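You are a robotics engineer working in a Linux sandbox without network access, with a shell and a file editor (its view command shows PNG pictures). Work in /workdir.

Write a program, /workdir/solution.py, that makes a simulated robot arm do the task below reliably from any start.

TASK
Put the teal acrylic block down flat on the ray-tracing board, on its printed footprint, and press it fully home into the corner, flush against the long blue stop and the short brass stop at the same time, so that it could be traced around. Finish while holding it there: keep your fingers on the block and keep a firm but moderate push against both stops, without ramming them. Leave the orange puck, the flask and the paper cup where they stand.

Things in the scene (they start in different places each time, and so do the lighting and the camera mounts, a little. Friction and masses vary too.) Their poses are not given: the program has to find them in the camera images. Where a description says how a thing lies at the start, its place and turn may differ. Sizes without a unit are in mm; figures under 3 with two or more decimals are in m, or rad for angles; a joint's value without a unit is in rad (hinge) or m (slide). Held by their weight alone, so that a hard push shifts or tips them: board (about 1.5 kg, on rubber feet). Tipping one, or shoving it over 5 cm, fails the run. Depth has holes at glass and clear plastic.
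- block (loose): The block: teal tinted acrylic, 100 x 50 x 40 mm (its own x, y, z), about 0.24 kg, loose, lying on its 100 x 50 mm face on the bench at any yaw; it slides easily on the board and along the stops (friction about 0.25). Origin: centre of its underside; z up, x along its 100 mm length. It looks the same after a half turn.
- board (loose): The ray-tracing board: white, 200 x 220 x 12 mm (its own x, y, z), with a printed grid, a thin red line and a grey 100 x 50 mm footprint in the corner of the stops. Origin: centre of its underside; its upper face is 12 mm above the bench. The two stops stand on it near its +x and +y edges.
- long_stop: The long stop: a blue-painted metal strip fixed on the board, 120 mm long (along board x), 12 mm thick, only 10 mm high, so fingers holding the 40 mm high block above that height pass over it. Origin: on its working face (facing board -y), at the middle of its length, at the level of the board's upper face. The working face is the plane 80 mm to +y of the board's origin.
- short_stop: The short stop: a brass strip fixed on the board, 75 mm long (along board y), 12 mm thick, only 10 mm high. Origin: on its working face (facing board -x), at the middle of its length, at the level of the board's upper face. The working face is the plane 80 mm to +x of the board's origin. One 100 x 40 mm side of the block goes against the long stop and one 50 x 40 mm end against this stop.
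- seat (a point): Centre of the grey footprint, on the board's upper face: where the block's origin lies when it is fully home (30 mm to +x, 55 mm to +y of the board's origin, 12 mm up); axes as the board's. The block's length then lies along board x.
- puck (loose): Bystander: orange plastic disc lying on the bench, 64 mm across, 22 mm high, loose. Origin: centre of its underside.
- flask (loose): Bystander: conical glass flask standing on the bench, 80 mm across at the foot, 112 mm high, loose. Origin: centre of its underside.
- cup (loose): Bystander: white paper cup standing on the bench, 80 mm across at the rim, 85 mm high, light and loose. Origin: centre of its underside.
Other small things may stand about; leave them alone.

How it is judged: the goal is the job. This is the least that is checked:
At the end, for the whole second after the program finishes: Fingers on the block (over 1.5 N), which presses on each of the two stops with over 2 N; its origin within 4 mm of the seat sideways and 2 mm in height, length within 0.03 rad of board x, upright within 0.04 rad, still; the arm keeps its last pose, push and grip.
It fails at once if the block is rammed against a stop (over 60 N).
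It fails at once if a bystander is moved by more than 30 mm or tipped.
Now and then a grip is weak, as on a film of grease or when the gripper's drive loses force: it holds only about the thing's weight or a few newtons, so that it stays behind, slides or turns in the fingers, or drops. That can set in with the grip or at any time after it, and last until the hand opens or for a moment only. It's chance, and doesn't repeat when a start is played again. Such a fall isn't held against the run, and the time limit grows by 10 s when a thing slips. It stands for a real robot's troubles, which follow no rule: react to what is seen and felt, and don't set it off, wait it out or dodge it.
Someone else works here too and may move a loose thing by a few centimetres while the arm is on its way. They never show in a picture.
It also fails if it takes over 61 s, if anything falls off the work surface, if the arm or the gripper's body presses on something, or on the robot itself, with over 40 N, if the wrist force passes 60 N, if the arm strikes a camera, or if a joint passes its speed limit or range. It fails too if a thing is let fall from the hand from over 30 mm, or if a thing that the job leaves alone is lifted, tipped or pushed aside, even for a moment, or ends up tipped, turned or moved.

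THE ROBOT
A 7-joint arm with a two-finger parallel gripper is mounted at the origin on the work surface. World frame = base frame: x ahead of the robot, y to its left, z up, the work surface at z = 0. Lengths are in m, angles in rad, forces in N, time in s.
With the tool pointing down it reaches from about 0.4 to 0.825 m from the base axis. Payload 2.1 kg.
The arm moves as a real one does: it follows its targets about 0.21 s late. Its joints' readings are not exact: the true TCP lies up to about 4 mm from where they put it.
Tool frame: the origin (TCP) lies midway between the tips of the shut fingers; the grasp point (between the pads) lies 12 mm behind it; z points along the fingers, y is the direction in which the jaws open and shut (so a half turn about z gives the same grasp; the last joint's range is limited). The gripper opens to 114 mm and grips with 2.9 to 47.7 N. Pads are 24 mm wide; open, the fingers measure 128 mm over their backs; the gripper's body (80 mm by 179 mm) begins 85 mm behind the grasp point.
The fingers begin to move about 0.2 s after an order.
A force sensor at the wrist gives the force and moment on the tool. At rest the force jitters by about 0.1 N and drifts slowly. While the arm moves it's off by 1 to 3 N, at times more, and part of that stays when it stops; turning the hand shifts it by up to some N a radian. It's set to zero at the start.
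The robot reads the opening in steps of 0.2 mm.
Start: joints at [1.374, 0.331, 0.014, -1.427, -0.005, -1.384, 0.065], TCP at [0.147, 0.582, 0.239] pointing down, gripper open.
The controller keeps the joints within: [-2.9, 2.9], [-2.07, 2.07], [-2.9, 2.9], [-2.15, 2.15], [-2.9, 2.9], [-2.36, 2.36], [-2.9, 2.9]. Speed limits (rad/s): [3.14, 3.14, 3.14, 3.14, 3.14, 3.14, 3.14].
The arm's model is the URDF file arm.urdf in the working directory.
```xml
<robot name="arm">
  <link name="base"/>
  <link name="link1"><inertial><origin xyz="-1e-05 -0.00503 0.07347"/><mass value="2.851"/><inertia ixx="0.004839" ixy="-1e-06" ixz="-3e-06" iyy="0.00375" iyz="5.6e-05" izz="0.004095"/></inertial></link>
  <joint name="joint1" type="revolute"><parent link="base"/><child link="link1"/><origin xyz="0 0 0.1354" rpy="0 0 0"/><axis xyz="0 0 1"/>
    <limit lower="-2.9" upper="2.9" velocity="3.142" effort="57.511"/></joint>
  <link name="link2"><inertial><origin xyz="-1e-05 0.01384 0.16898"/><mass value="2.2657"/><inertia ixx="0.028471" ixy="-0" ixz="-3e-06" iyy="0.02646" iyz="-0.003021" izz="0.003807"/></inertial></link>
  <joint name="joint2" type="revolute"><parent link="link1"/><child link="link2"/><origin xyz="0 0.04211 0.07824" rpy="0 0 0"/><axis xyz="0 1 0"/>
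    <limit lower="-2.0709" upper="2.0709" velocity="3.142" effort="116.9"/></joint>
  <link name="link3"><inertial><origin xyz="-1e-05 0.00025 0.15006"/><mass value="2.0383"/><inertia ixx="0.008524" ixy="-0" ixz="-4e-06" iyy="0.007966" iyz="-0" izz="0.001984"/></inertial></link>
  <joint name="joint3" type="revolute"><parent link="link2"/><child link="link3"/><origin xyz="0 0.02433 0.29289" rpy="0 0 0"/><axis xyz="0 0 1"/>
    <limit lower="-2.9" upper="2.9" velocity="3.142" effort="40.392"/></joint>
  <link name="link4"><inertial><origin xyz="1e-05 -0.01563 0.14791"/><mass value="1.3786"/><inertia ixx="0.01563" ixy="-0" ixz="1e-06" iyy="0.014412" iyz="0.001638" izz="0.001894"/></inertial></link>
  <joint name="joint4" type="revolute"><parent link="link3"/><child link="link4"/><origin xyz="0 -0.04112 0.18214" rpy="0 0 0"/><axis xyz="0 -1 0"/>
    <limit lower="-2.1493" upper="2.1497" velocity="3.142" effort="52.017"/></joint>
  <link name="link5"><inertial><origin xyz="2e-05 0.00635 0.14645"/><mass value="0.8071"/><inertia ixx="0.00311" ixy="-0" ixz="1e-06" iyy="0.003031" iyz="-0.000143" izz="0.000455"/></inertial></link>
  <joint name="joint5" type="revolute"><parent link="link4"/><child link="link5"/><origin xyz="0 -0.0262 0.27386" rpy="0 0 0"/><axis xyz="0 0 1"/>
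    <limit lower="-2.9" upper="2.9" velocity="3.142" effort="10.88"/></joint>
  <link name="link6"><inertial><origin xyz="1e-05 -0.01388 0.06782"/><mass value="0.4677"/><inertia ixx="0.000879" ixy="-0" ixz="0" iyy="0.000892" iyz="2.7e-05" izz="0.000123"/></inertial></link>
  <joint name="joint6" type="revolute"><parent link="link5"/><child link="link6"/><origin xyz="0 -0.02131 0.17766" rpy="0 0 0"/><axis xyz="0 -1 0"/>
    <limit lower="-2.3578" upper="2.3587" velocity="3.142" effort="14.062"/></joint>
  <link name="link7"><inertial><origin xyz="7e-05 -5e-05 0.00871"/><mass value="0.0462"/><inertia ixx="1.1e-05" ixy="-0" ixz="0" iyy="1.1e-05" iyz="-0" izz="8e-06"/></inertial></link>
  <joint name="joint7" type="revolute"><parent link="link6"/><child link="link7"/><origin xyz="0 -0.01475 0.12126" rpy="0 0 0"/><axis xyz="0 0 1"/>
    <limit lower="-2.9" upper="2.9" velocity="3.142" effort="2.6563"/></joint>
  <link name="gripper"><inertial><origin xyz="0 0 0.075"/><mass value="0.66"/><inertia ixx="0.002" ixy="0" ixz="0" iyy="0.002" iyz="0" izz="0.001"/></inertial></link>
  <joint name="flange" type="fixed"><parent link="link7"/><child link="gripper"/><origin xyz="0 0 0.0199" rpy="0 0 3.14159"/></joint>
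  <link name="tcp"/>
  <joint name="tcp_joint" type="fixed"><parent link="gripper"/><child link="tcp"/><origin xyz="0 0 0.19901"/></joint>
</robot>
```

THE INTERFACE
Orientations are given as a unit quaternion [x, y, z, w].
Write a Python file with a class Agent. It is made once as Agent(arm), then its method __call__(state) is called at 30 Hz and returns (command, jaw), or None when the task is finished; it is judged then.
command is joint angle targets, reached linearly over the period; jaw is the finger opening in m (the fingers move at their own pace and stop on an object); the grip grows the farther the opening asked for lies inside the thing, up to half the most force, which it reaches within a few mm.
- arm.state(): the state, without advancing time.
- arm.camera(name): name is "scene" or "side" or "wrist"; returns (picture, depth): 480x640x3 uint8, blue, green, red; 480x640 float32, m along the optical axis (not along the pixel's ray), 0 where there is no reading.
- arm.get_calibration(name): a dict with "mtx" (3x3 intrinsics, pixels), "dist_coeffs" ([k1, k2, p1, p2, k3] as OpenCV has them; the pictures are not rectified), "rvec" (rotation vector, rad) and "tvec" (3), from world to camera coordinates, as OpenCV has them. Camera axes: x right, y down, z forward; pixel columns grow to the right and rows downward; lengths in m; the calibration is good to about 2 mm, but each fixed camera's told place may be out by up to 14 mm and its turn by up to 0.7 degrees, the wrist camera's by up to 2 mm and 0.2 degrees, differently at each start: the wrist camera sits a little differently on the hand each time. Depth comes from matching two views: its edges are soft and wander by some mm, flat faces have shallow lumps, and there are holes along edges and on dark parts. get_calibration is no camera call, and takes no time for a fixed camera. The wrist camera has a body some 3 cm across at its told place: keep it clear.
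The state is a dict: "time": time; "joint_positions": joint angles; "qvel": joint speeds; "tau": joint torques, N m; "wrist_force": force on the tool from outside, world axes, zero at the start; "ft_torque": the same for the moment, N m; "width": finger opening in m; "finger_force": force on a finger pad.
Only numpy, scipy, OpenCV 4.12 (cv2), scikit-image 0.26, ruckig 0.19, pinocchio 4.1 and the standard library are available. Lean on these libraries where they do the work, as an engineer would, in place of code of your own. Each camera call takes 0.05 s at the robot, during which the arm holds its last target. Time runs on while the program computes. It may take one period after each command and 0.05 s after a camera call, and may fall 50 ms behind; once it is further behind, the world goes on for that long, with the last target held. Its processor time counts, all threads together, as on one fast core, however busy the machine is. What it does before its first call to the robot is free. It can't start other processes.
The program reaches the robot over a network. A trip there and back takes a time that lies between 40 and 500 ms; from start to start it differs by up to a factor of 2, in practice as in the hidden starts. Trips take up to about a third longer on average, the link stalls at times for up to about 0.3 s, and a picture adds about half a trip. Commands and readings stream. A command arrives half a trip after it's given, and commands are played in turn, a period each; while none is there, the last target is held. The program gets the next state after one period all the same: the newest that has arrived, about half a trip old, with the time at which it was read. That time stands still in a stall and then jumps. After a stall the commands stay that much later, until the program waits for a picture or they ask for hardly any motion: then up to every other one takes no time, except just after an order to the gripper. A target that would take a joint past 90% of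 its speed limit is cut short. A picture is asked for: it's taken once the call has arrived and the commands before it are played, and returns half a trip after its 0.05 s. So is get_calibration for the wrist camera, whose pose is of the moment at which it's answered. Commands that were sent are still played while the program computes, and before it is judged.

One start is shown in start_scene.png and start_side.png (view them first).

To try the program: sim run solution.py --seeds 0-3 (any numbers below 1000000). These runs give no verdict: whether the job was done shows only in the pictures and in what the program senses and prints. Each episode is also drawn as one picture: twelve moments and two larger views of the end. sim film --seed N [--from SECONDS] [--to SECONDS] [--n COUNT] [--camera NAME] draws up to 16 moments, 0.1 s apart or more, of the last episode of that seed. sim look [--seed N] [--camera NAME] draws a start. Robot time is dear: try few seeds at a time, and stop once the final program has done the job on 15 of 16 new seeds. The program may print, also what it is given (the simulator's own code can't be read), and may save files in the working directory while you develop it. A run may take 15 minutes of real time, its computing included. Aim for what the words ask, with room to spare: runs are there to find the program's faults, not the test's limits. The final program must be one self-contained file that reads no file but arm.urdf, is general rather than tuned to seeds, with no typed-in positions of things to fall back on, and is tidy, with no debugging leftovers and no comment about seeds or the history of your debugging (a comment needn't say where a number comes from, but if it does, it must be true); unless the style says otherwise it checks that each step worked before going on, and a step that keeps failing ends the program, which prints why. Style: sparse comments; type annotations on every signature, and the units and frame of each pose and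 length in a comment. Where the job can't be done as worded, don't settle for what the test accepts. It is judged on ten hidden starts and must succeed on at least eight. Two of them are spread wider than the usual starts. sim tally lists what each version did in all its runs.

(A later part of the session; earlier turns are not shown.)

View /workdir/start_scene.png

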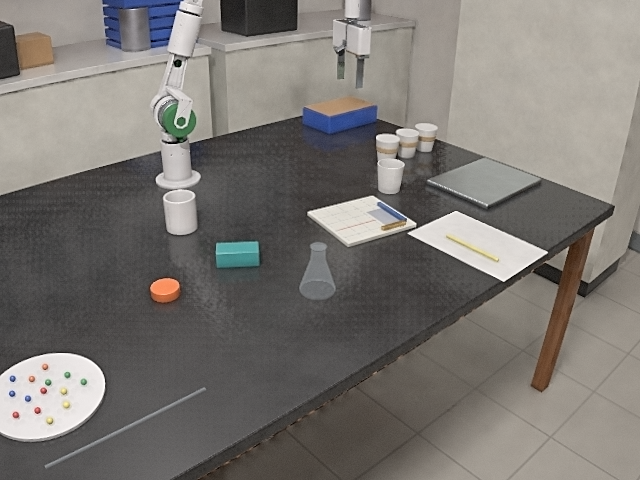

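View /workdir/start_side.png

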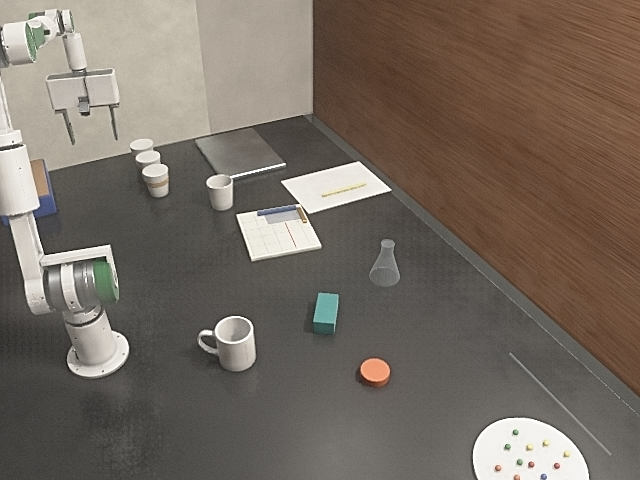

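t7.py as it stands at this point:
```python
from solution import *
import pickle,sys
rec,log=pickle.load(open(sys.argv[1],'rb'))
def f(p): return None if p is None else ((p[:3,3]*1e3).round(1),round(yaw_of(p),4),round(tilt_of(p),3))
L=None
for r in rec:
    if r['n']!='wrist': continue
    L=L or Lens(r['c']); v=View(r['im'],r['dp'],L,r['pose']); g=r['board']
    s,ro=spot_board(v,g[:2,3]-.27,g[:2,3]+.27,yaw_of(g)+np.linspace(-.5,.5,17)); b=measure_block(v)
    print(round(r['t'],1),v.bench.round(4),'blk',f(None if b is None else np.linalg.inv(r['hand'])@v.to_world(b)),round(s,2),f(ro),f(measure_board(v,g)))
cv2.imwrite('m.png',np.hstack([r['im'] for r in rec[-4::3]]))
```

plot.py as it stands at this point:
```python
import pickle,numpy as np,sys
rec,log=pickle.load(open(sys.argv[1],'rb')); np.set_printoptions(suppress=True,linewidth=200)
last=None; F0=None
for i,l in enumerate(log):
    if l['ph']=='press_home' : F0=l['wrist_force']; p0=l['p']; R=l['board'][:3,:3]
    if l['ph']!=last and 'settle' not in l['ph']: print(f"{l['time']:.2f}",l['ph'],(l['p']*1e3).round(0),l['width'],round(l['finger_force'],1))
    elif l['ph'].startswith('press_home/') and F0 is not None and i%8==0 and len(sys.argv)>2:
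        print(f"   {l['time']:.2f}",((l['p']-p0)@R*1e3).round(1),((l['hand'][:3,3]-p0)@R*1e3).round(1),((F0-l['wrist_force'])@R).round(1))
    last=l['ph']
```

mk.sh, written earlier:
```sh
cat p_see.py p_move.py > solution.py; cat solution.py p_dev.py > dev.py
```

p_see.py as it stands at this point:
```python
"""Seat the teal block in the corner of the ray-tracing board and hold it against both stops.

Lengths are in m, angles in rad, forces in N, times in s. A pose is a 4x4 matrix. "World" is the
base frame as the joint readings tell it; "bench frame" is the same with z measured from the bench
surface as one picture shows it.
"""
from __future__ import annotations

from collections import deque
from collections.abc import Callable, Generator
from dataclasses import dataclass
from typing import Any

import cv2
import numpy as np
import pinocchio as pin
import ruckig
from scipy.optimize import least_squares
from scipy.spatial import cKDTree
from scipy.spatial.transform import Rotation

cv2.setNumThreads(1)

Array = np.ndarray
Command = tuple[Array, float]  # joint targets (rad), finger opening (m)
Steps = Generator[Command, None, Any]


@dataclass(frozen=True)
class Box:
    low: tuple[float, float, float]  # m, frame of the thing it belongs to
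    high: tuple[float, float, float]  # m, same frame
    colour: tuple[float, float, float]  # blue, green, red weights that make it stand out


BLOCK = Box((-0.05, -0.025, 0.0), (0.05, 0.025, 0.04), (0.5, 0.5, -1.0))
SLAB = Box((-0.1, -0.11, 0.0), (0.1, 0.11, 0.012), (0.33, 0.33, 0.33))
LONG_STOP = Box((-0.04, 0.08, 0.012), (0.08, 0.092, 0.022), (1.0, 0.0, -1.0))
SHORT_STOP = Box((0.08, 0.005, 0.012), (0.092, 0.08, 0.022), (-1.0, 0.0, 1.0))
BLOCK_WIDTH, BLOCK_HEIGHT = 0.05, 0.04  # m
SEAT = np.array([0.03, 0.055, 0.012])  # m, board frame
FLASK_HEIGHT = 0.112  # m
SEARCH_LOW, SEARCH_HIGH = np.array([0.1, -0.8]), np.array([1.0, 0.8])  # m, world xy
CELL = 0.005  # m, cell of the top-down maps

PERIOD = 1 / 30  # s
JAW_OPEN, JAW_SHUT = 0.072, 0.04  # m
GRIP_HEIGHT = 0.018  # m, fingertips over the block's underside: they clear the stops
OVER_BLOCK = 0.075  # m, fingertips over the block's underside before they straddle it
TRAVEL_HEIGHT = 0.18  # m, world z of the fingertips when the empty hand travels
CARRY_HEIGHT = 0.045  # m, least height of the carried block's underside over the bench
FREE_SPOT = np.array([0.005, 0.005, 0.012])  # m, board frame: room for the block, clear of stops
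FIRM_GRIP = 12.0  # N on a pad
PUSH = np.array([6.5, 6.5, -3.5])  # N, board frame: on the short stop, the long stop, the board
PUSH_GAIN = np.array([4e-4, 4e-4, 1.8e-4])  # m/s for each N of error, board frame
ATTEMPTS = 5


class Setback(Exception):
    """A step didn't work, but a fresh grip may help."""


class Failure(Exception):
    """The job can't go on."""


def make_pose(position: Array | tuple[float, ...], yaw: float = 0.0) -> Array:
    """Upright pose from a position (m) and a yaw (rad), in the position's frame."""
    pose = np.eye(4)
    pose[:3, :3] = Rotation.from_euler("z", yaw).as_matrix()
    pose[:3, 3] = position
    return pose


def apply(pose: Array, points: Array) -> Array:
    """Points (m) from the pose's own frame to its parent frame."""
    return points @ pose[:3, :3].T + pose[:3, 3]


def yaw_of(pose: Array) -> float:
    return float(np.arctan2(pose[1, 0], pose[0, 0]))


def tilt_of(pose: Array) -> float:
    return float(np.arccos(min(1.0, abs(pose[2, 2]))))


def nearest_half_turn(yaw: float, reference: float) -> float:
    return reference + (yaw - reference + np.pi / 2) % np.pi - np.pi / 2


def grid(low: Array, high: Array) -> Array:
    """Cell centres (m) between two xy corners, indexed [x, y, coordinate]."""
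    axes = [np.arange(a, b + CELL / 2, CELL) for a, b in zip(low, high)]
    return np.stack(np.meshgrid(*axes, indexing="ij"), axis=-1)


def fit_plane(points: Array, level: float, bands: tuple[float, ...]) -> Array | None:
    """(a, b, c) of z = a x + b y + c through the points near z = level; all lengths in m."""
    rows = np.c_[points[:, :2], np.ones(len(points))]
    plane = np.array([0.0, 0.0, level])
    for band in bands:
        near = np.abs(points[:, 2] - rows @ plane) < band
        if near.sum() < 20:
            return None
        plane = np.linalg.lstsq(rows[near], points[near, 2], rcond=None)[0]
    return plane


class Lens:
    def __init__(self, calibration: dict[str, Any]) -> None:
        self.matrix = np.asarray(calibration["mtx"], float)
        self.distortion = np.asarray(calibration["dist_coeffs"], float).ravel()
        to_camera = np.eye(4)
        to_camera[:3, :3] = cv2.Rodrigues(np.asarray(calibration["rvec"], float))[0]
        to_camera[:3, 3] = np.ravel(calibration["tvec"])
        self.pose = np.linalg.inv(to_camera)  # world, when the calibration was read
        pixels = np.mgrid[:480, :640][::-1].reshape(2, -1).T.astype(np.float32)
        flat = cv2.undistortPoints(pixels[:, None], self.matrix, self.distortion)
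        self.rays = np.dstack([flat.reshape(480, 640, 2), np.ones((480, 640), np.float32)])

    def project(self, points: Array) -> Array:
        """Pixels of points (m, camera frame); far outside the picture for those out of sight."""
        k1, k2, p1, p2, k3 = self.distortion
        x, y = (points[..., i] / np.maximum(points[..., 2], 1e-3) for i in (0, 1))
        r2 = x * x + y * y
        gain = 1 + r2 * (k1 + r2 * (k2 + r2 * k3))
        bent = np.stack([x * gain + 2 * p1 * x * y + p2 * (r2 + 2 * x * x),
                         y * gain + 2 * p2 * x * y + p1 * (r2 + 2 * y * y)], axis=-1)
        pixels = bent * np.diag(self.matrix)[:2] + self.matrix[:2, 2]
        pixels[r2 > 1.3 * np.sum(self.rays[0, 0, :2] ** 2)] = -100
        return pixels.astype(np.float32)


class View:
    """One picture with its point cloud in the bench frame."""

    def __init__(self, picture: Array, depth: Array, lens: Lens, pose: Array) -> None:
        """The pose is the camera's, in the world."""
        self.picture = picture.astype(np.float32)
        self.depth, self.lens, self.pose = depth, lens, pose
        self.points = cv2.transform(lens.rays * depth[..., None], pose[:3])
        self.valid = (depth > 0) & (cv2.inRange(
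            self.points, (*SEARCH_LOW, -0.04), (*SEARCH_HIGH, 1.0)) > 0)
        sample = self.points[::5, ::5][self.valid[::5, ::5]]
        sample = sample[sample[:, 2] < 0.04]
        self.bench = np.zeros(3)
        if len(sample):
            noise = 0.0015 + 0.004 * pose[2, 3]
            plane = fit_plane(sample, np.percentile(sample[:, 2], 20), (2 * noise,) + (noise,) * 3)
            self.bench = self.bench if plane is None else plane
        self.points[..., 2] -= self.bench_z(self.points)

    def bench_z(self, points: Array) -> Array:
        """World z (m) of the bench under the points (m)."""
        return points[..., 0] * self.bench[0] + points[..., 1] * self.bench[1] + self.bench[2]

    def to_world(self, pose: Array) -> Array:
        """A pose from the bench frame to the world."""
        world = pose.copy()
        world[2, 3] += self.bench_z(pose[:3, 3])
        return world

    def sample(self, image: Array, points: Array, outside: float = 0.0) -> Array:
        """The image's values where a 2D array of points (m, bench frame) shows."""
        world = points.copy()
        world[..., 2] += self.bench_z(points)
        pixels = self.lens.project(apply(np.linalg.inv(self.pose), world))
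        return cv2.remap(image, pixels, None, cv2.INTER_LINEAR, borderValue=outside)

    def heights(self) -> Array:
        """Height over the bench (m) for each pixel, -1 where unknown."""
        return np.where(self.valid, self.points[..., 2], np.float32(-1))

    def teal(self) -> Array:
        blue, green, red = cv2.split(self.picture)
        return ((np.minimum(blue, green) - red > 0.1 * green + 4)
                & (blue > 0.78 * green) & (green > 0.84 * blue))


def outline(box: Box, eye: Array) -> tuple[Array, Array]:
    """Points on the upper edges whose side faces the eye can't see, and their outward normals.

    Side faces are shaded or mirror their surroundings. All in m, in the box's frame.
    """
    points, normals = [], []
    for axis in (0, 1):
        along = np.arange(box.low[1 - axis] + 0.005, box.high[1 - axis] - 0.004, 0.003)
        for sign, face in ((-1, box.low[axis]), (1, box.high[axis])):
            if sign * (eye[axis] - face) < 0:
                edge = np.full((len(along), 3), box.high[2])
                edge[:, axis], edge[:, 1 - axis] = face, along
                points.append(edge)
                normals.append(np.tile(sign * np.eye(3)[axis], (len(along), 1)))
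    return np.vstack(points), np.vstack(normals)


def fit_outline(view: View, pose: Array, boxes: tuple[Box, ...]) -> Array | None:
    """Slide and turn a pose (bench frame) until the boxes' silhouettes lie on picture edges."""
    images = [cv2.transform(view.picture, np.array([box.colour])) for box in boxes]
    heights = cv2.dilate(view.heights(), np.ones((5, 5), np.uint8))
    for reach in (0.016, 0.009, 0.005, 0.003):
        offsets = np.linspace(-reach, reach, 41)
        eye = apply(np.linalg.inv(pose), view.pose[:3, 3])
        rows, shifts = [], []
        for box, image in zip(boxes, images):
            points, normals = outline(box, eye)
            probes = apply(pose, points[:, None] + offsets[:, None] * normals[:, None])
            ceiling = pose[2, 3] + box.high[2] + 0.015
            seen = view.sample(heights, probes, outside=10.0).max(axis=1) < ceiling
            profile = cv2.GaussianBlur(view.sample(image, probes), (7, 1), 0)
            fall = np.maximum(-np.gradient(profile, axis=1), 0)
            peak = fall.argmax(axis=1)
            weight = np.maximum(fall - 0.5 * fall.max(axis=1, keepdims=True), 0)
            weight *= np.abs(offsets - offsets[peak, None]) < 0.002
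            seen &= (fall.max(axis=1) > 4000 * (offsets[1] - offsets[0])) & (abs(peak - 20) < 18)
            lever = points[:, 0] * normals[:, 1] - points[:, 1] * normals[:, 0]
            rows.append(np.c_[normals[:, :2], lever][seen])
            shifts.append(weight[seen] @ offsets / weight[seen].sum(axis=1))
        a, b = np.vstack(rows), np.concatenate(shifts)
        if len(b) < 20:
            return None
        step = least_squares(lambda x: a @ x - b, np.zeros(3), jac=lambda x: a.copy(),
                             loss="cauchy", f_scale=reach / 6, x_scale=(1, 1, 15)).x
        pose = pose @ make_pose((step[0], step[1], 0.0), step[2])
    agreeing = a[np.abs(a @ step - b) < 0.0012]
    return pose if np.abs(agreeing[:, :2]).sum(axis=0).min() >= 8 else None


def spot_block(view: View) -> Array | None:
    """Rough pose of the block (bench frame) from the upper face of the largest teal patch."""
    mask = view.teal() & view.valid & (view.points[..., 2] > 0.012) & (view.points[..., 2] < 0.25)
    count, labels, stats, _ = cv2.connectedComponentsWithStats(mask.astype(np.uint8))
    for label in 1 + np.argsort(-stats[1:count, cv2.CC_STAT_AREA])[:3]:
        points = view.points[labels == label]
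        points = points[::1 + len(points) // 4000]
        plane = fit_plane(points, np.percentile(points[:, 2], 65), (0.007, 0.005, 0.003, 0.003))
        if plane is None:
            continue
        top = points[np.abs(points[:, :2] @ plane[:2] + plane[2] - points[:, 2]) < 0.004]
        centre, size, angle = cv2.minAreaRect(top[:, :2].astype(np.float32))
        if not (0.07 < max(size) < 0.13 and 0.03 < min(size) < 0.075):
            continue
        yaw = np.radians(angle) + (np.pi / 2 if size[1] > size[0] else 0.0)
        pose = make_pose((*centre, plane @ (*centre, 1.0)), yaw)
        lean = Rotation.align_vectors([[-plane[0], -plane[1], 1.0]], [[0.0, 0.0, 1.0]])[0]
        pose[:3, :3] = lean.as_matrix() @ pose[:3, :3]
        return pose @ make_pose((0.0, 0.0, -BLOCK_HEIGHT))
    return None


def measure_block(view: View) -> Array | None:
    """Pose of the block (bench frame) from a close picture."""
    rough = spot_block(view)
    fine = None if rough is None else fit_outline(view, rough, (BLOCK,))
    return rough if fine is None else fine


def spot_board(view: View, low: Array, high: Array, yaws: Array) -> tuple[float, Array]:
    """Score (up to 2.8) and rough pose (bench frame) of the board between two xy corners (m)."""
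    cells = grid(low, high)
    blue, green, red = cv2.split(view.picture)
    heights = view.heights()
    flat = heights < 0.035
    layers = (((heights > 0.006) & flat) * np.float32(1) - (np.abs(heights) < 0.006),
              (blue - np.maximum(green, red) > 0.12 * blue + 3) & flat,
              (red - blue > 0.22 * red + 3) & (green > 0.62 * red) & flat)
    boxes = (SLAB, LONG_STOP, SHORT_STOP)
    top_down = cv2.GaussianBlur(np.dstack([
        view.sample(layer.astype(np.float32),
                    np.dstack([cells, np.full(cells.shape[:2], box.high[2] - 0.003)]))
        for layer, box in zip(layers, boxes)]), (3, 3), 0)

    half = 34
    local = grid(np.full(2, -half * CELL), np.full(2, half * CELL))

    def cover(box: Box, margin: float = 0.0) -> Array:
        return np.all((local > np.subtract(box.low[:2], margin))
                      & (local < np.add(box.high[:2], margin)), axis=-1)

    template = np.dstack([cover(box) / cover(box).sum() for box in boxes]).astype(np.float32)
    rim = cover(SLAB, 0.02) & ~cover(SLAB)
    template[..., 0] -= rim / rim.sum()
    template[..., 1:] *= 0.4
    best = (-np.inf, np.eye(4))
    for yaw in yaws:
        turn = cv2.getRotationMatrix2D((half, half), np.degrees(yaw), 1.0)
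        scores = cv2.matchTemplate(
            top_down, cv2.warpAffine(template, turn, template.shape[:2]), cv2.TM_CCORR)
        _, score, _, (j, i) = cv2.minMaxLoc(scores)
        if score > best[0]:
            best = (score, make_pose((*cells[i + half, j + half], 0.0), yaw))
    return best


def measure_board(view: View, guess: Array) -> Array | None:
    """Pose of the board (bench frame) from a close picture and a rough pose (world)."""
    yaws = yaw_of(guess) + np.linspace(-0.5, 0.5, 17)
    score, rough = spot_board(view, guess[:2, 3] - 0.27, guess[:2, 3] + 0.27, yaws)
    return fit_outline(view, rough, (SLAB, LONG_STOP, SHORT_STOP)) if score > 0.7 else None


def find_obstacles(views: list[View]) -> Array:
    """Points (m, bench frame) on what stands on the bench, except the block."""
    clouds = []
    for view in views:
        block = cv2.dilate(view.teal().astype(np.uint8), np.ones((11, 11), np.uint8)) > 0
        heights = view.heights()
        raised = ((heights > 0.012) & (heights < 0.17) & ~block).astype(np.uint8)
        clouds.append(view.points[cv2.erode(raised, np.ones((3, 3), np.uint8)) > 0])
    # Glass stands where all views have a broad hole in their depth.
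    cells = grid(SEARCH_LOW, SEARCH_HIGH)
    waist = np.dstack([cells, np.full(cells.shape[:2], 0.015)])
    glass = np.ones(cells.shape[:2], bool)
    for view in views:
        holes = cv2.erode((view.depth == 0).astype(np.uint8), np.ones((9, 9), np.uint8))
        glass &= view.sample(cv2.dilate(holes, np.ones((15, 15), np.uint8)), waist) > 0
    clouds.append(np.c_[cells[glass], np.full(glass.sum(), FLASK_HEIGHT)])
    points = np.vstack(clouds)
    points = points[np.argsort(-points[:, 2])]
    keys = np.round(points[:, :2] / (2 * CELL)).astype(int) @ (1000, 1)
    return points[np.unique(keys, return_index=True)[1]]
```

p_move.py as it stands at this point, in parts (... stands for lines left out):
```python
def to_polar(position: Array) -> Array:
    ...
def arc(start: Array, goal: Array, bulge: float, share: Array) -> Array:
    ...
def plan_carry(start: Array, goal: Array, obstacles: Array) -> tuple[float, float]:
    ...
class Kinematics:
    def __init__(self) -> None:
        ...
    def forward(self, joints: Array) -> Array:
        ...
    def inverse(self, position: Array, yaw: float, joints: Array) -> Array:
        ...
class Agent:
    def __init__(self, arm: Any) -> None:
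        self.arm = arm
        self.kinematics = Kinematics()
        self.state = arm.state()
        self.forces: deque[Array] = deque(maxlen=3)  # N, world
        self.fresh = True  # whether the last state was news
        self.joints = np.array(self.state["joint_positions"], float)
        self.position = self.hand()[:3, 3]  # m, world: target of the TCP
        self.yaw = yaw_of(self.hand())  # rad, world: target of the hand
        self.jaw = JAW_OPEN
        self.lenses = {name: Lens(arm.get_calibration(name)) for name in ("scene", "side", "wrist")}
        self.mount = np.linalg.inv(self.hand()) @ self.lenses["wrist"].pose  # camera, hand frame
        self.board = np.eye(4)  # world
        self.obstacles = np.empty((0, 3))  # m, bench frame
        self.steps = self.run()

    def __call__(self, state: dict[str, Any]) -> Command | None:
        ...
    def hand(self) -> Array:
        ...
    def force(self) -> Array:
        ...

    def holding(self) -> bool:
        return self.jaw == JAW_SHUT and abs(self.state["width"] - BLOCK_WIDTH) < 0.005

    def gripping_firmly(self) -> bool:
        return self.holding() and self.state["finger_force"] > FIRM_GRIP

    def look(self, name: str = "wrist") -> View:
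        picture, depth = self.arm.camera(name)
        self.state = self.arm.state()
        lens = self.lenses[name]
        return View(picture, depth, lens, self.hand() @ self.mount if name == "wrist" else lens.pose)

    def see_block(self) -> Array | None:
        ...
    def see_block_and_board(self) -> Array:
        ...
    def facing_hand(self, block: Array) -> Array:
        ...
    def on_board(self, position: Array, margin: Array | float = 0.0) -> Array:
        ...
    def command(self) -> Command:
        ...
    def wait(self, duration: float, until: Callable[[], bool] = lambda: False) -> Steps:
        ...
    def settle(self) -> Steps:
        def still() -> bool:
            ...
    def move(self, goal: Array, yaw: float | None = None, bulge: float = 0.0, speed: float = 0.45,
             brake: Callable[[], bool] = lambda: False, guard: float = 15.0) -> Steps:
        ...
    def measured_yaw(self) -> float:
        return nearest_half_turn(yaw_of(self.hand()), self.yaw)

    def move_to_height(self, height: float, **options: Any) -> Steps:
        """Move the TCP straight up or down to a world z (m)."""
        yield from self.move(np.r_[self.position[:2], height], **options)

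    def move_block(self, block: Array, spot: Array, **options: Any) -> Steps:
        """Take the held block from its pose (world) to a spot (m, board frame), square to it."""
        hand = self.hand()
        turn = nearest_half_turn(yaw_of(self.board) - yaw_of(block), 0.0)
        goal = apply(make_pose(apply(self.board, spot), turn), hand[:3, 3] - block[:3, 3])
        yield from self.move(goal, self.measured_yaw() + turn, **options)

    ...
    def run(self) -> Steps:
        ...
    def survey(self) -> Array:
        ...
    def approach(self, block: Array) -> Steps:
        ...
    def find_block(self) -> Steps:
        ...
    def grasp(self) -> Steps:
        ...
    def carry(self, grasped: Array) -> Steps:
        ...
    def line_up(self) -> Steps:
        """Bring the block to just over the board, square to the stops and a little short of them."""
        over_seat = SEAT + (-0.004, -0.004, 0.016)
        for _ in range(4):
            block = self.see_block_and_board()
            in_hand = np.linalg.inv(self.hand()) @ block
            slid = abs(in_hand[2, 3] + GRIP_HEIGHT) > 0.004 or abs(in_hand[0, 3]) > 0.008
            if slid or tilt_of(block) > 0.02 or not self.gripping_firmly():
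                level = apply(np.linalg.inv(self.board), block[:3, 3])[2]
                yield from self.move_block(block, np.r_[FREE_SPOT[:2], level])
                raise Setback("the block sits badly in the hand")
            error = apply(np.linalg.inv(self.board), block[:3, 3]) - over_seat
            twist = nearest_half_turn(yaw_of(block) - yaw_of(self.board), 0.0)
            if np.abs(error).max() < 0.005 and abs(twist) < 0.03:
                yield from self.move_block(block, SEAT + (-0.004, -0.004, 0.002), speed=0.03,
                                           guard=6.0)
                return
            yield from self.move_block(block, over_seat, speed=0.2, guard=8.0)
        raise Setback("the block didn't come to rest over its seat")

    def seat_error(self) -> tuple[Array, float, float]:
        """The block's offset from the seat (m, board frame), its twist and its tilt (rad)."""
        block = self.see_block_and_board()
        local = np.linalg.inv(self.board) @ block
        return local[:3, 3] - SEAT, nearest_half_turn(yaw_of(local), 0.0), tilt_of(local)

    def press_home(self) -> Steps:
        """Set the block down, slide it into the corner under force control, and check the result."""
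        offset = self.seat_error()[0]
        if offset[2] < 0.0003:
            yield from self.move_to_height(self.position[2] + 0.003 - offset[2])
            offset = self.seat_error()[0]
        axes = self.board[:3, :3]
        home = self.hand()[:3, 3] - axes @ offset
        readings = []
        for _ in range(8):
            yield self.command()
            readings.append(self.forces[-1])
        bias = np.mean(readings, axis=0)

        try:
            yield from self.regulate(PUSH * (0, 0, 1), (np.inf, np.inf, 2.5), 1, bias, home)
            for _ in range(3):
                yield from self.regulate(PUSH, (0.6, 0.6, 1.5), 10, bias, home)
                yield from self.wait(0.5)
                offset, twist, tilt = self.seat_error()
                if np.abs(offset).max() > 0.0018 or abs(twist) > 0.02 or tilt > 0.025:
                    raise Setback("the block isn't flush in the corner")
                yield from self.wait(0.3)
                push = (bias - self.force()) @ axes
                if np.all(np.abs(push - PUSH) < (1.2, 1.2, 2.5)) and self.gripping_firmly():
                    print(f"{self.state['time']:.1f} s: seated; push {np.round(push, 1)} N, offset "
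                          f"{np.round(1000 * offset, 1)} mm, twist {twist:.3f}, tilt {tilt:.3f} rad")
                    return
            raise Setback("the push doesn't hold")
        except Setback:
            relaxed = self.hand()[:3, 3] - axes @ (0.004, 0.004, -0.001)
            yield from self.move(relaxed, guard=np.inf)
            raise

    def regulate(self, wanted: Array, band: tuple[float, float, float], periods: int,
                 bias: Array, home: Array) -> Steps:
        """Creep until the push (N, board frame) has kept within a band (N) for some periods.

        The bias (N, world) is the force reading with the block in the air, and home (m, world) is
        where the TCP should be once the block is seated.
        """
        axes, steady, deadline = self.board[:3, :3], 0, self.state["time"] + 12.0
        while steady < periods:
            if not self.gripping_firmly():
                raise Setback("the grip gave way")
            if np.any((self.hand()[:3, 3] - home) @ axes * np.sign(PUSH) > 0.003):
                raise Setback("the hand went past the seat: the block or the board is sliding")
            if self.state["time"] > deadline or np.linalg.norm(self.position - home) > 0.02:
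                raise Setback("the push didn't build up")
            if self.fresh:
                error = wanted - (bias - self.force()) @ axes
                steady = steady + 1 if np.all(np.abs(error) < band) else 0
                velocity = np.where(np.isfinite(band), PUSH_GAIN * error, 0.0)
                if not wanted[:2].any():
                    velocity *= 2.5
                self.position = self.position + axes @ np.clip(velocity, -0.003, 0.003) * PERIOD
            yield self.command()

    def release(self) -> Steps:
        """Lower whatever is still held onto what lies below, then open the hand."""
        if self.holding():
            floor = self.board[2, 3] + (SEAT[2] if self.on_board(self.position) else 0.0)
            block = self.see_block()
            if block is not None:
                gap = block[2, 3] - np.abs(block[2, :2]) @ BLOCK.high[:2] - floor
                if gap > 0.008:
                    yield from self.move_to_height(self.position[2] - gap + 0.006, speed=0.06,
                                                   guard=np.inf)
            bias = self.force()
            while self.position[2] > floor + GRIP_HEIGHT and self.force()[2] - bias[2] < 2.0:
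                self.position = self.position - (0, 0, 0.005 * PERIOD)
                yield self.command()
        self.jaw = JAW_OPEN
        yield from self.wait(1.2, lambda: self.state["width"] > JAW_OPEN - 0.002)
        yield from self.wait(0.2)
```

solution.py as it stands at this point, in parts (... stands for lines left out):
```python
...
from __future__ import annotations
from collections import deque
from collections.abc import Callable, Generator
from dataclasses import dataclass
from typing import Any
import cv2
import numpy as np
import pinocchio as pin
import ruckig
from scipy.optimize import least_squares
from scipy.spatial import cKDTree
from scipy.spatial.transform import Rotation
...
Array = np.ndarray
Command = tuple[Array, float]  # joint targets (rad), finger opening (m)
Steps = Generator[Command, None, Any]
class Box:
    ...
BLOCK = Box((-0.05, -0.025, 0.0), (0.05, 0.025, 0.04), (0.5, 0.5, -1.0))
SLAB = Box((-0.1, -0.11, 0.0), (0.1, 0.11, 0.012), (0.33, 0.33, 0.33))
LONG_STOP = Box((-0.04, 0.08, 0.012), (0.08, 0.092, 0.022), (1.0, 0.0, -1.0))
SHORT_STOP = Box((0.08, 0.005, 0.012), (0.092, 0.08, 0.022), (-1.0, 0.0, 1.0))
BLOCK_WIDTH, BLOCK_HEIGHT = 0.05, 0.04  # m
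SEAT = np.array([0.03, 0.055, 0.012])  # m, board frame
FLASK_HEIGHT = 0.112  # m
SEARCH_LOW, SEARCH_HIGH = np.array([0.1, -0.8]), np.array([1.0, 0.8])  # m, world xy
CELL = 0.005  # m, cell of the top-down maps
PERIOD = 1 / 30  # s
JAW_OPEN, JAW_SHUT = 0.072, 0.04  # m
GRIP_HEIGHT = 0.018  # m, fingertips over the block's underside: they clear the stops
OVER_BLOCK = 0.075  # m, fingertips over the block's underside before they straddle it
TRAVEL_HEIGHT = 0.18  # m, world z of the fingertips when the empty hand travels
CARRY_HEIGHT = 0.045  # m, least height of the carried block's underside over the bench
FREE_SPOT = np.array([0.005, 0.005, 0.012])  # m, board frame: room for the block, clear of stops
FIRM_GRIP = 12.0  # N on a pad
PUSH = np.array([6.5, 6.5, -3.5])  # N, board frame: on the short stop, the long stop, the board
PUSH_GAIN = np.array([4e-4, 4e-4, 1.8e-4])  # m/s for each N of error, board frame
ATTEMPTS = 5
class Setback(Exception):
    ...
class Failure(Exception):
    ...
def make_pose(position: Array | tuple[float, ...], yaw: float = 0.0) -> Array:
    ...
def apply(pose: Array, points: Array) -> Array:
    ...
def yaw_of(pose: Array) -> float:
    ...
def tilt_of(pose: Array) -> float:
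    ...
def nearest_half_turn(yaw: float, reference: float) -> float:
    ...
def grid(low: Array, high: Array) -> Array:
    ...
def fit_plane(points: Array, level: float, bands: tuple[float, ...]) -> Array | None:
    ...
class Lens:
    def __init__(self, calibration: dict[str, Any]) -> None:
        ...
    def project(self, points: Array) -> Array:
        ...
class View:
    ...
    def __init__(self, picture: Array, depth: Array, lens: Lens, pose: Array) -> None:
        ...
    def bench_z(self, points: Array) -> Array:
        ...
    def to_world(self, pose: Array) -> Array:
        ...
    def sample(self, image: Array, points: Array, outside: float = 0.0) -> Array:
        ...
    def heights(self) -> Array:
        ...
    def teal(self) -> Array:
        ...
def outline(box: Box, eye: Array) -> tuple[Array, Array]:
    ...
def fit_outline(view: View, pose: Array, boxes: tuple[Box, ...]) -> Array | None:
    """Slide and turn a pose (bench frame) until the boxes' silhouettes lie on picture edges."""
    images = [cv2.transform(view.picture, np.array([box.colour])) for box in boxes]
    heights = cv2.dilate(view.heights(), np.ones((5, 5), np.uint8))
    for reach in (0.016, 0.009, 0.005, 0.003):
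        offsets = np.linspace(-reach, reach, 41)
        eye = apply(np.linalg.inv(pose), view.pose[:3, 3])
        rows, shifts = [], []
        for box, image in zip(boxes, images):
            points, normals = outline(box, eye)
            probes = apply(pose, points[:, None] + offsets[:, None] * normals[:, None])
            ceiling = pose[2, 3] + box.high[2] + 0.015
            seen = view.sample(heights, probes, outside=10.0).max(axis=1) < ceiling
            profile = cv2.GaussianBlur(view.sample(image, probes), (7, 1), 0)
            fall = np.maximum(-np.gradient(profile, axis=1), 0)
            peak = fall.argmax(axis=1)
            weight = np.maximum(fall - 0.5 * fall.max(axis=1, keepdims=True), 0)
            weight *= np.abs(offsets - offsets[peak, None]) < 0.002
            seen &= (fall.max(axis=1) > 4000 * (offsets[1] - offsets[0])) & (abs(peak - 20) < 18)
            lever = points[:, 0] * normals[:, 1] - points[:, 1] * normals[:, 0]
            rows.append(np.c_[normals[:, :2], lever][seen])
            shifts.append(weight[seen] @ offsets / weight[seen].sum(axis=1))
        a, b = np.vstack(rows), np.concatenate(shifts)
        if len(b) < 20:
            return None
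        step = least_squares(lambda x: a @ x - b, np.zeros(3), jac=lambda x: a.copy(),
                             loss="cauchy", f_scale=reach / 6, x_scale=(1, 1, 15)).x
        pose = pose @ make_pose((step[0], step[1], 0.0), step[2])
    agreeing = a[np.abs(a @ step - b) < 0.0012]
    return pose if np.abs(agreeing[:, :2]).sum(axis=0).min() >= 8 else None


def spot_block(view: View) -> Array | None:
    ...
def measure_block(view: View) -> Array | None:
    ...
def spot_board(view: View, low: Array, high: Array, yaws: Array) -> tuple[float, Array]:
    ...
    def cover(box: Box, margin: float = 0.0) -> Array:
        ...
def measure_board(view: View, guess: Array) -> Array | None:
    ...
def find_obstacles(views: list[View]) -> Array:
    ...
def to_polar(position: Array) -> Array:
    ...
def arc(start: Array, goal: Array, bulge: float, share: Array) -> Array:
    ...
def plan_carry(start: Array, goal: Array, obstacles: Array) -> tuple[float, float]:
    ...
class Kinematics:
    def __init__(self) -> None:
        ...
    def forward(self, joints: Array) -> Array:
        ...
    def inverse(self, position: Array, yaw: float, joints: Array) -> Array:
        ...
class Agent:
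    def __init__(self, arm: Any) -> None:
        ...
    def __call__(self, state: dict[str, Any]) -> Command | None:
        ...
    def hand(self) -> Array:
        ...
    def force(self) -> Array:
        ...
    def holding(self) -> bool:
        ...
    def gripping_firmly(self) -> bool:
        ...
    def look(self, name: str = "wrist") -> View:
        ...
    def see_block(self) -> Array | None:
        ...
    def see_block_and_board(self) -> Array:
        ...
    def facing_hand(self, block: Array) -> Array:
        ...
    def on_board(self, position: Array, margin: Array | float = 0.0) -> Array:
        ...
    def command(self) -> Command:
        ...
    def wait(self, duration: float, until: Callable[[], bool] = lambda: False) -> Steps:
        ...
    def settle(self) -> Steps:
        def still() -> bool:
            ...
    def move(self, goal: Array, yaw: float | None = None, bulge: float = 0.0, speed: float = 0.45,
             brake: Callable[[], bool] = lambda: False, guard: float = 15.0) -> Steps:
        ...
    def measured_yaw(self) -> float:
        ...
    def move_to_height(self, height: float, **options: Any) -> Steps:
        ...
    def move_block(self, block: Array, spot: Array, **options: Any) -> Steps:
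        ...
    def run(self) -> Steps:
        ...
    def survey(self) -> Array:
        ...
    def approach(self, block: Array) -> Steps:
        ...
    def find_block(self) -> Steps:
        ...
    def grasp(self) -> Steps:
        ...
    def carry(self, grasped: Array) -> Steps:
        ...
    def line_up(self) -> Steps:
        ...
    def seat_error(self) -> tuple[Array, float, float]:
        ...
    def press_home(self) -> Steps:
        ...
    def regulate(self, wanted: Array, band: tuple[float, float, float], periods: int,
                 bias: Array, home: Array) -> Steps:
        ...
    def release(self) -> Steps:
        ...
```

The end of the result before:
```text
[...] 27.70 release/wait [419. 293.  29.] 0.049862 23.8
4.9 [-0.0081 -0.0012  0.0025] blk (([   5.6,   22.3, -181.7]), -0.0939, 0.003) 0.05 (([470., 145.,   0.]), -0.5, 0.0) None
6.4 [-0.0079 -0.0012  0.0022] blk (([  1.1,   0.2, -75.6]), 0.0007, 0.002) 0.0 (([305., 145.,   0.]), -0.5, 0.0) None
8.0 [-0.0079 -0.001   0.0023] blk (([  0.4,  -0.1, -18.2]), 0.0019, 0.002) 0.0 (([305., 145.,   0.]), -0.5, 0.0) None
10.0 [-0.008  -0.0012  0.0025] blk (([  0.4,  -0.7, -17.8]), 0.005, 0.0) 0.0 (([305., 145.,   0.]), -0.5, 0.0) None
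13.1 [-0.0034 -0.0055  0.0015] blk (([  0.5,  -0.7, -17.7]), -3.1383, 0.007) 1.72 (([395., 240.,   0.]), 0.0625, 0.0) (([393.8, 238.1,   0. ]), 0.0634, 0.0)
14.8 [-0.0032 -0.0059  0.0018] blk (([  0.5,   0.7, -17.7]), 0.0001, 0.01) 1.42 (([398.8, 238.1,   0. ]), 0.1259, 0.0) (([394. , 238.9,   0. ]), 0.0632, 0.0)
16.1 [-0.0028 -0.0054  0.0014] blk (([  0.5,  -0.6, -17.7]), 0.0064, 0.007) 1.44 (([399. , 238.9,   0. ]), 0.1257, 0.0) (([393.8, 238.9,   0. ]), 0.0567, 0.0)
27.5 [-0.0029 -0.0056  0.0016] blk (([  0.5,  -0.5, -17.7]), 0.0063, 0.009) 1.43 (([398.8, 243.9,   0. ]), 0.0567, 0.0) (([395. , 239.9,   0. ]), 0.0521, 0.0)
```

```bash
cd /workdir; cat > t8.py <<'E'
import re,sys,pickle
src=open('solution.py').read().replace("        if len(b) < 20:","        DBG(reach,rows,shifts,pose)\n        if len(b) < 20:")
import types; m=types.ModuleType('m'); sys.modules['m']=m; exec(src,m.__dict__); globals().update({k:v for k,v in m.__dict__.items() if k[0]!='_'})
def DBG(reach,rows,shifts,pose):
    print(reach,(pose[:2,3]*1e3).round(1),round(yaw_of(pose),4))
    for a,b in zip(rows,shifts):
        for n in ((1,0),(-1,0),(0,1),(0,-1)):
            k=(a[:,:2]==n).all(1)
            if k.any(): print('    ',n,k.sum(),(b[k][::max(1,k.sum()//8)]*1e3).round(1))
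        print('    --')
m.DBG=DBG
rec,log=pickle.load(open(sys.argv[1],'rb')); r=rec[int(sys.argv[2])]; v=View(r['im'],r['dp'],Lens(r['c']),r['pose']); print(measure_board(v,r['board']))
E
python3 t8.py data/run_003.pkl -1
```

```text
0.016 [429.1  97.5] -0.2665
     (0, 1) 23 [ 2.5 -3.8 -4.1 -4.5 -4.9 -5.4 -5.6 -6.1 -6.4 -6.8 -7.2 -7.6]
     (0, -1) 59 [-3.6 -2.4 -1.1  0.2  1.5  2.8  4.2  5.4  6.7]
    --
    --
     (-1, 0) 4 [4.  3.9 3.8 3.5]
     (0, 1) 1 [-6.8]
     (0, -1) 1 [6.7]
    --
0.009 [424.2  97.2] -0.3281
     (0, 1) 27 [ 0.2  0.   0.1 -0.  -0.1 -0.   0.   0.  -0. ]
     (0, -1) 57 [-0.4 -0.4 -0.5 -0.5 -0.5 -0.6 -0.4 -0.4 -0.4]
    --
    --
     (-1, 0) 6 [0.2 0.2 0.2 0.3 0.3 0.3]
     (0, 1) 1 [0.2]
     (0, -1) 1 [-0.4]
    --
0.005 [424.   97.6] -0.3295
     (0, 1) 32 [-0.3 -0.3 -0.3 -0.2 -0.2 -0.3 -0.2 -0.3]
     (0, -1) 57 [ 0.1  0.   0.  -0.1 -0.1 -0.2 -0.1 -0.2 -0.1]
    --
     (0, 1) 1 [-0.2]
    --
     (-1, 0) 6 [-0.  -0.  -0.   0.   0.1  0. ]
     (0, 1) 1 [0.]
     (0, -1) 1 [-0.1]
    --
0.003 [424.   97.5] -0.3291
     (0, 1) 35 [-0.2 -0.2 -0.2 -0.2 -0.2 -0.3 -0.2 -0.2 -0.2]
     (0, -1) 57 [ 0.   0.  -0.  -0.2 -0.1 -0.2 -0.1 -0.2 -0.1]
    --
     (0, 1) 12 [-0.3 -0.2 -0.2 -0.2 -0.2 -0.1 -0.1 -0.1 -0.2 -0.1 -0.1 -0.2]
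    --
     (-1, 0) 7 [-0.  -0.  -0.   0.1  0.1  0.  -0.1]
     (0, 1) 1 [0.]
     (0, -1) 1 [-0.1]
    --
None
```

```bash
cd /workdir; python3 - <<'E'
s=open('p_see.py').read()
s=s.replace("weights that make it stand out\n","weights that make it stand out\n    crisp: bool = False  # whether its upper edges also stand out against its own side faces\n")
s=s.replace("(0.33, 0.33, 0.33))","(0.33, 0.33, 0.33), crisp=True)")
s=s.replace("if sign * (eye[axis] - face) < 0:","if box.crisp or sign * (eye[axis] - face) < 0:")
s=s.replace('''    """Points on the upper edges whose side faces the eye can't see, and their outward normals.

    Side faces are shaded or mirror their surroundings. All in m, in the box's frame.
    """''','''    """Points on the upper edges that stand out from an eye, and their normals (m, box's frame)."""''')
s=s.replace('''PUSH = np.array([6.5, 6.5, -3.5])  # N, board frame: on the short stop, the long stop, the board
PUSH_GAIN = np.array([4e-4, 4e-4, 1.8e-4])  # m/s for each N of error, board frame
''','''# N, board frame: on the short stop, the long stop and the board. The board stands loose, so a
# gentler push, with more load on its feet, follows each one that makes it slide.
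PUSHES = ((4.7, 4.7, -4.5), (4.2, 4.2, -6.0), (3.8, 3.8, -6.0))
PUSH_GAIN = np.array([5e-4, 5e-4, 1.8e-4])  # m/s for each N of error, board frame
''')
open('p_see.py','w').write(s)
s=open('p_move.py').read()
old=s[s.index('    def seat_error('):s.index('    def release(')]
new='''    def seat_error(self) -> tuple[Array, float, float]:
        """The held block's offset from the seat (m, board frame), its twist and its tilt (rad)."""
        block = self.see_block_and_board()
        if not self.well_held(block):
            raise Setback("the block has shifted in the hand")
        local = np.linalg.inv(self.board) @ block
        return local[:3, 3] - SEAT, nearest_half_turn(yaw_of(local), 0.0), tilt_of(local)

    def press_home(self) -> Steps:
        """Set the block down, slide it into the corner under force control, and check the result."""
        try:
            offset = self.seat_error()[0]
            if offset[2] < 0.0005:
                yield from self.move_to_height(self.position[2] + 0.003 - offset[2])
                offset = self.seat_error()[0]
            readings = []
            for _ in range(8):
                yield self.command()
                readings.append(self.forces[-1])
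            bias = np.mean(readings, axis=0)
            yield from self.creep_down(self.position[2] - offset[2] - 0.003, speed=0.002)

            level = 0
            for _ in range(5):
                wanted = np.array(PUSHES[level])
                home = self.hand()[:3, 3] - self.board[:3, :3] @ offset
                if not (yield from self.regulate(wanted, bias, home)):
                    level = min(level + 1, len(PUSHES) - 1)
                    print(f"{self.state['time']:.1f} s: something slides; easing the push")
                    offset = self.seat_error()[0]
                    continue
                yield from self.wait(0.4)
                offset, twist, tilt = self.seat_error()
                if np.abs(offset).max() > 0.0018 or abs(twist) > 0.02:
                    raise Setback("the block isn't flush in the corner")
                yield from self.wait(0.3)
                push = self.push(bias)
                if np.all(np.abs(push - wanted) < (0.7, 0.7, 2.5)) and self.gripping_firmly():
                    print(f"{self.state['time']:.1f} s: seated; push {np.round(push, 1)} N, offset "
                          f"{np.round(1000 * offset, 1)} mm, twist {twist:.3f}, tilt {tilt:.3f} rad")
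                    return
            raise Setback("the push doesn't hold")
        except Setback:
            relaxed = self.hand()[:3, 3] + self.board[:3, :3] @ (-0.004, -0.004, 0.001)
            yield from self.move(relaxed, guard=np.inf)
            raise

    def regulate(self, wanted: Array, bias: Array, home: Array) -> Steps:
        """Creep until the push (N, board frame) is as wanted; False if the hand slides past home.

        The bias (N, world) is the force reading with the block in the air, and home (m, world) is
        where the TCP should be once the block is seated.
        """
        axes, steady, deadline = self.board[:3, :3], 0, self.state["time"] + 12.0
        while steady < 12:
            if not self.gripping_firmly():
                raise Setback("the grip gave way")
            if self.state["time"] > deadline or np.linalg.norm(self.position - home) > 0.02:
                raise Setback("the push didn't build up")
            if np.any((self.hand()[:3, 3] - home) @ axes * np.sign(wanted) > 0.0025):
                return False
            if self.fresh:
                error = wanted - self.push(bias)
                steady = steady + 1 if np.all(np.abs(error) < (0.45, 0.45, 1.5)) else 0
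                velocity = np.clip(PUSH_GAIN * error, -0.002, 0.002)
                self.position = self.position + axes @ velocity * PERIOD
            yield self.command()
        return True

'''
s=s.replace(old,new)
old=s[s.index("            bias = self.force()\n            while self.position[2] > floor"):s.index("        self.jaw = JAW_OPEN\n        yield from self.wait(1.2")]
s=s.replace(old,"            yield from self.creep_down(floor + GRIP_HEIGHT, speed=0.005)\n")
s=s.replace('''    def move_block(''','''    def creep_down(self, lowest: float, speed: float) -> Steps:
        """Lower the TCP (m/s) until the wrist feels support or its target is at a world z (m)."""
        bias = self.force()
        while self.position[2] > lowest and self.force()[2] - bias[2] < 1.2:
            self.position = self.position - (0, 0, speed * PERIOD)
            yield self.command()

    def move_block(''')
s=s.replace('''    def look(self''','''    def well_held(self, block: Array) -> bool:
        """Whether the block (pose, world) is firmly gripped, level, and where it belongs in the hand."""
        along, _, below = apply(np.linalg.inv(self.hand()), block[:3, 3])
        return bool(abs(along) < 0.008 and abs(below + GRIP_HEIGHT) < 0.004
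                    and tilt_of(block) < 0.022 and self.gripping_firmly())

    def push(self, bias: Array) -> Array:
        """Force of the block on the board (N, board frame), given the reading in the air (world)."""
        return (bias - self.force()) @ self.board[:3, :3]

    def look(self''')
s=s.replace('''            in_hand = np.linalg.inv(self.hand()) @ block
            slid = abs(in_hand[2, 3] + GRIP_HEIGHT) > 0.004 or abs(in_hand[0, 3]) > 0.008
            if slid or tilt_of(block) > 0.02 or not self.gripping_firmly():
''','''            if not self.well_held(block):
''')
open('p_move.py','w').write(s)
E
sed -i 's/CUT=28/CUT=60/' p_dev.py; sh mk.sh; python3 t7.py data/run_003.pkl | sed 's/array//g' | tail -6;python3 t7.py data/run_004.pkl | sed 's/array//g' | tail -4; sim run dev.py --seeds 3-6; python3 plot.py data/run_005.pkl 1
```

```text
17.4 [-0.0053 -0.0079 -0.0002] blk (([  0.3,  -0.8, -17.6]), -3.1359, 0.006) 1.8 (([425., 100.,   0.]), -0.3407, 0.0) (([423.5,  97.2,   0. ]), -0.3284, 0.0)
19.3 [-0.0046 -0.0075 -0.    ] blk (([  0.7,  -0.2, -17.7]), -3.1251, 0.006) 1.42 (([428.5,  97.2,   0. ]), -0.3284, 0.0) (([424. ,  97.4,   0. ]), -0.3289, 0.0)
20.5 [-0.0041 -0.0072 -0.0003] blk (([  0.7,  -0.9, -17.7]), -3.1292, 0.006) 1.45 (([429. ,  97.4,   0. ]), -0.3288, 0.0) (([424.1,  97.6,   0. ]), -0.3289, 0.0)
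30.2 [-0.0045 -0.0075  0.0001] blk (([  0.7,   0.3, -17.7]), 3.1356, 0.003) 1.39 (([429.1,  97.5,   0. ]), -0.2665, 0.0) (([424. ,  97.5,   0. ]), -0.329, 0.0)
30.4 [-0.0046 -0.0076  0.0001] blk (([  0.7,   0.3, -17.7]), 3.1353, 0.003) 1.4 (([429.1,  97.5,   0. ]), -0.2665, 0.0) (([424. ,  97.5,   0. ]), -0.329, 0.0)
30.5 [-0.0046 -0.0075  0.0001] blk (([  0.7,   0.4, -17.7]), 3.1345, 0.004) 1.4 (([429.1,  97.5,   0. ]), -0.2665, 0.0) (([424. ,  97.5,   0. ]), -0.329, 0.0)
13.1 [-0.0034 -0.0055  0.0015] blk (([  0.5,  -0.7, -17.7]), -3.1383, 0.007) 1.72 (([395., 240.,   0.]), 0.0625, 0.0) (([393.8, 238.1,   0. ]), 0.0634, 0.0)
14.8 [-0.0032 -0.0059  0.0018] blk (([  0.5,   0.7, -17.7]), 0.0001, 0.01) 1.42 (([398.8, 238.1,   0. ]), 0.1259, 0.0) (([394.2, 238.9,   0. ]), 0.0646, 0.0)
16.1 [-0.0028 -0.0054  0.0014] blk (([  0.5,  -0.6, -17.7]), 0.0064, 0.007) 1.44 (([399. , 238.9,   0. ]), 0.1257, 0.0) (([394.2, 239.2,   0. ]), 0.0648, 0.0)
27.5 [-0.0029 -0.0056  0.0016] blk (([  0.5,  -0.5, -17.7]), 0.0063, 0.009) 1.43 (([398.8, 243.9,   0. ]), 0.0567, 0.0) (([395.5, 240.2,   0. ]), 0.06, 0.0)
seed 3: ran (24.59 s, 1.18 s of it while the program computed)
  peaks (forces smoothed over 0.04 s; joint_speed as a share of its limit): {'wrist_N': 8.85, 'joint_speed': 0.31}; upsets: ['block was moved 25 mm at 3.9 s']
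  printed:
    23.2 s: seated; push [ 4.9  4.4 -5.3] N, offset [1.2 0.2 0. ] mm, twist -0.002, tilt 0.006 rad
    data/run_005.pkl
seed 4: ran (47.23 s, 1.74 s of it while the program computed)
  peaks (forces smoothed over 0.04 s; joint_speed as a share of its limit): {'wrist_N': 8.07, 'joint_speed': 0.23}
  printed:
    10.4 s: the block stayed behind
    28.0 s: the block isn't flush in the corner
    45.9 s: seated; push [ 4.3  5.2 -5.1] N, offset [ 1.2 -0.3 -0.2] mm, twist -0.013, tilt 0.001 rad
    data/run_008.pkl
seed 5: ran (25.06 s, 1.18 s of it while the program computed)
  peaks (forces smoothed over 0.04 s; joint_speed as a share of its limit): {'wrist_N': 9.5, 'joint_speed': 0.46}
  printed:
    23.7 s: seated; push [ 4.4  5.  -4.7] N, offset [0.7 0.8 0.4] mm, twist -0.012, tilt 0.007 rad
    data/run_006.pkl
seed 6: ran (34.75 s, 1.38 s of it while the program computed)
  peaks (forces smoothed over 0.04 s; joint_speed as a share of its limit): {'wrist_N': 9.53, 'joint_speed': 0.23}
  printed:
    22.6 s: the block isn't flush in the corner
    33.4 s: seated; push [ 5.   4.4 -4.3] N, offset [ 0.6 -0.   0.1] mm, twist -0.013, tilt 0.004 rad
    data/run_007.pkl
seed 3 drawn, picture: /workdir/pics/film_24_3.png
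seed 4 drawn, picture: /workdir/pics/film_24_4.png
seed 5 drawn, picture: /workdir/pics/film_24_5.png
seed 6 drawn, picture: /workdir/pics/film_24_6.png
4 run
0.12 approach/move [144. 583. 238.] 0.113471 0.0
4.89 grasp/move [ 556. -319.  180.] 0.071997 0.0
6.45 grasp/move [ 544. -299.   73.] 0.071997 0.0
8.03 grasp/wait [ 545. -298.   16.] 0.071997 0.0
8.78 carry/move_to_height/move [ 545. -298.   16.] 0.049862 23.8
10.02 carry/move [ 545. -298.   67.] 0.049862 23.8
13.14 line_up/move_block/move [410. 250.  67.] 0.049862 23.8
14.49 line_up/move_block/move [416. 291.  45.] 0.049862 23.8
15.74 press_home [416. 291.  31.] 0.049862 23.8
16.21 press_home/creep_down [416. 291.  31.] 0.049862 23.8
   16.38 [ 0.   0.  -0.4] [ 0.  -0.1 -0. ] [ 0.2 -0.  -0.2]
   16.64 [ 0.   0.  -0.9] [ 0.1 -0.1 -0.4] [ 0.5 -0.3 -0.2]
   16.91 [ 0.   0.  -1.5] [ 0.1 -0.1 -0.9] [ 0.4 -0.4  0. ]
   17.18 [ 0.  0. -2.] [ 0.1 -0.1 -1.4] [ 0.2 -0.6  0.1]
   17.44 [ 0.   0.  -2.5] [ 0.1 -0.1 -1.8] [ 0.7 -0.6 -1.3]
17.51 press_home/regulate [417. 291.  28.] 0.049862 23.8
   17.71 [ 0.5  0.5 -2.7] [ 0.1 -0.1 -1.9] [ 1.  -0.7 -4.2]
   17.98 [ 0.9  1.  -2.6] [ 0.2 -0.1 -2. ] [  2.1  -0.7 -10. ]
   18.24 [ 1.2  1.5 -2.3] [ 0.2 -0.1 -2.1] [  2.6  -0.4 -11.7]
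   18.51 [ 1.5  2.1 -2. ] [ 0.5 -0.  -2.1] [  2.3   0.2 -10.8]
   18.77 [ 1.9  2.6 -1.7] [ 0.9  0.1 -2.1] [ 1.9  0.2 -9.4]
   19.04 [ 2.3  3.1 -1.5] [ 1.3  0.3 -2. ] [ 1.8  0.3 -8.5]
   19.31 [ 2.7  3.7 -1.3] [ 1.8  0.7 -2. ] [ 1.4  0.6 -7. ]
   19.57 [ 3.2  4.2 -1.2] [ 3.   1.6 -1.9] [ 1.1  0.4 -4.8]
   19.84 [ 3.7  4.7 -1.3] [ 3.2  3.3 -1.9] [-0.1  0.2 -2.3]
   20.11 [ 4.2  5.3 -1.4] [ 3.1  4.2 -1.8] [ 0.5  0.4 -1.2]
   20.38 [ 4.7  5.8 -1.6] [ 3.5  4.3 -1.8] [ 1.5  1.3 -1.8]
   20.64 [ 5.2  6.2 -1.7] [ 4.6  4.3 -1.8] [ 1.   1.7 -0.5]
   20.91 [ 5.7  6.5 -1.9] [ 5.4  4.3 -1.9] [ 1.4  2.1 -0.3]
   21.18 [ 6.1  6.8 -2.1] [ 5.5  4.3 -1.9] [ 3.2  3.  -2.4]
   21.44 [ 6.2  7.  -2.1] [ 5.5  4.3 -1.9] [ 4.9  3.8 -4.9]
   21.71 [ 6.1  7.1 -2.1] [ 5.5  4.3 -1.9] [ 5.1  4.1 -5.3]
   21.98 [ 6.1  7.2 -2. ] [ 5.5  4.3 -1.9] [ 5.1  4.3 -5.5]
   22.24 [ 6.1  7.2 -2. ] [ 5.5  4.3 -1.9] [ 5.   4.4 -5.2]
22.41 press_home/wait [422. 299.  29.] 0.049862 23.8
   22.51 [ 6.   7.2 -2. ] [ 5.5  4.3 -1.9] [ 5.1  4.3 -5.4]
   22.77 [ 6.   7.2 -2. ] [ 5.5  4.3 -1.9] [ 5.   4.4 -5.3]
23.24  [422. 299.  29.] 0.049862 23.8
```

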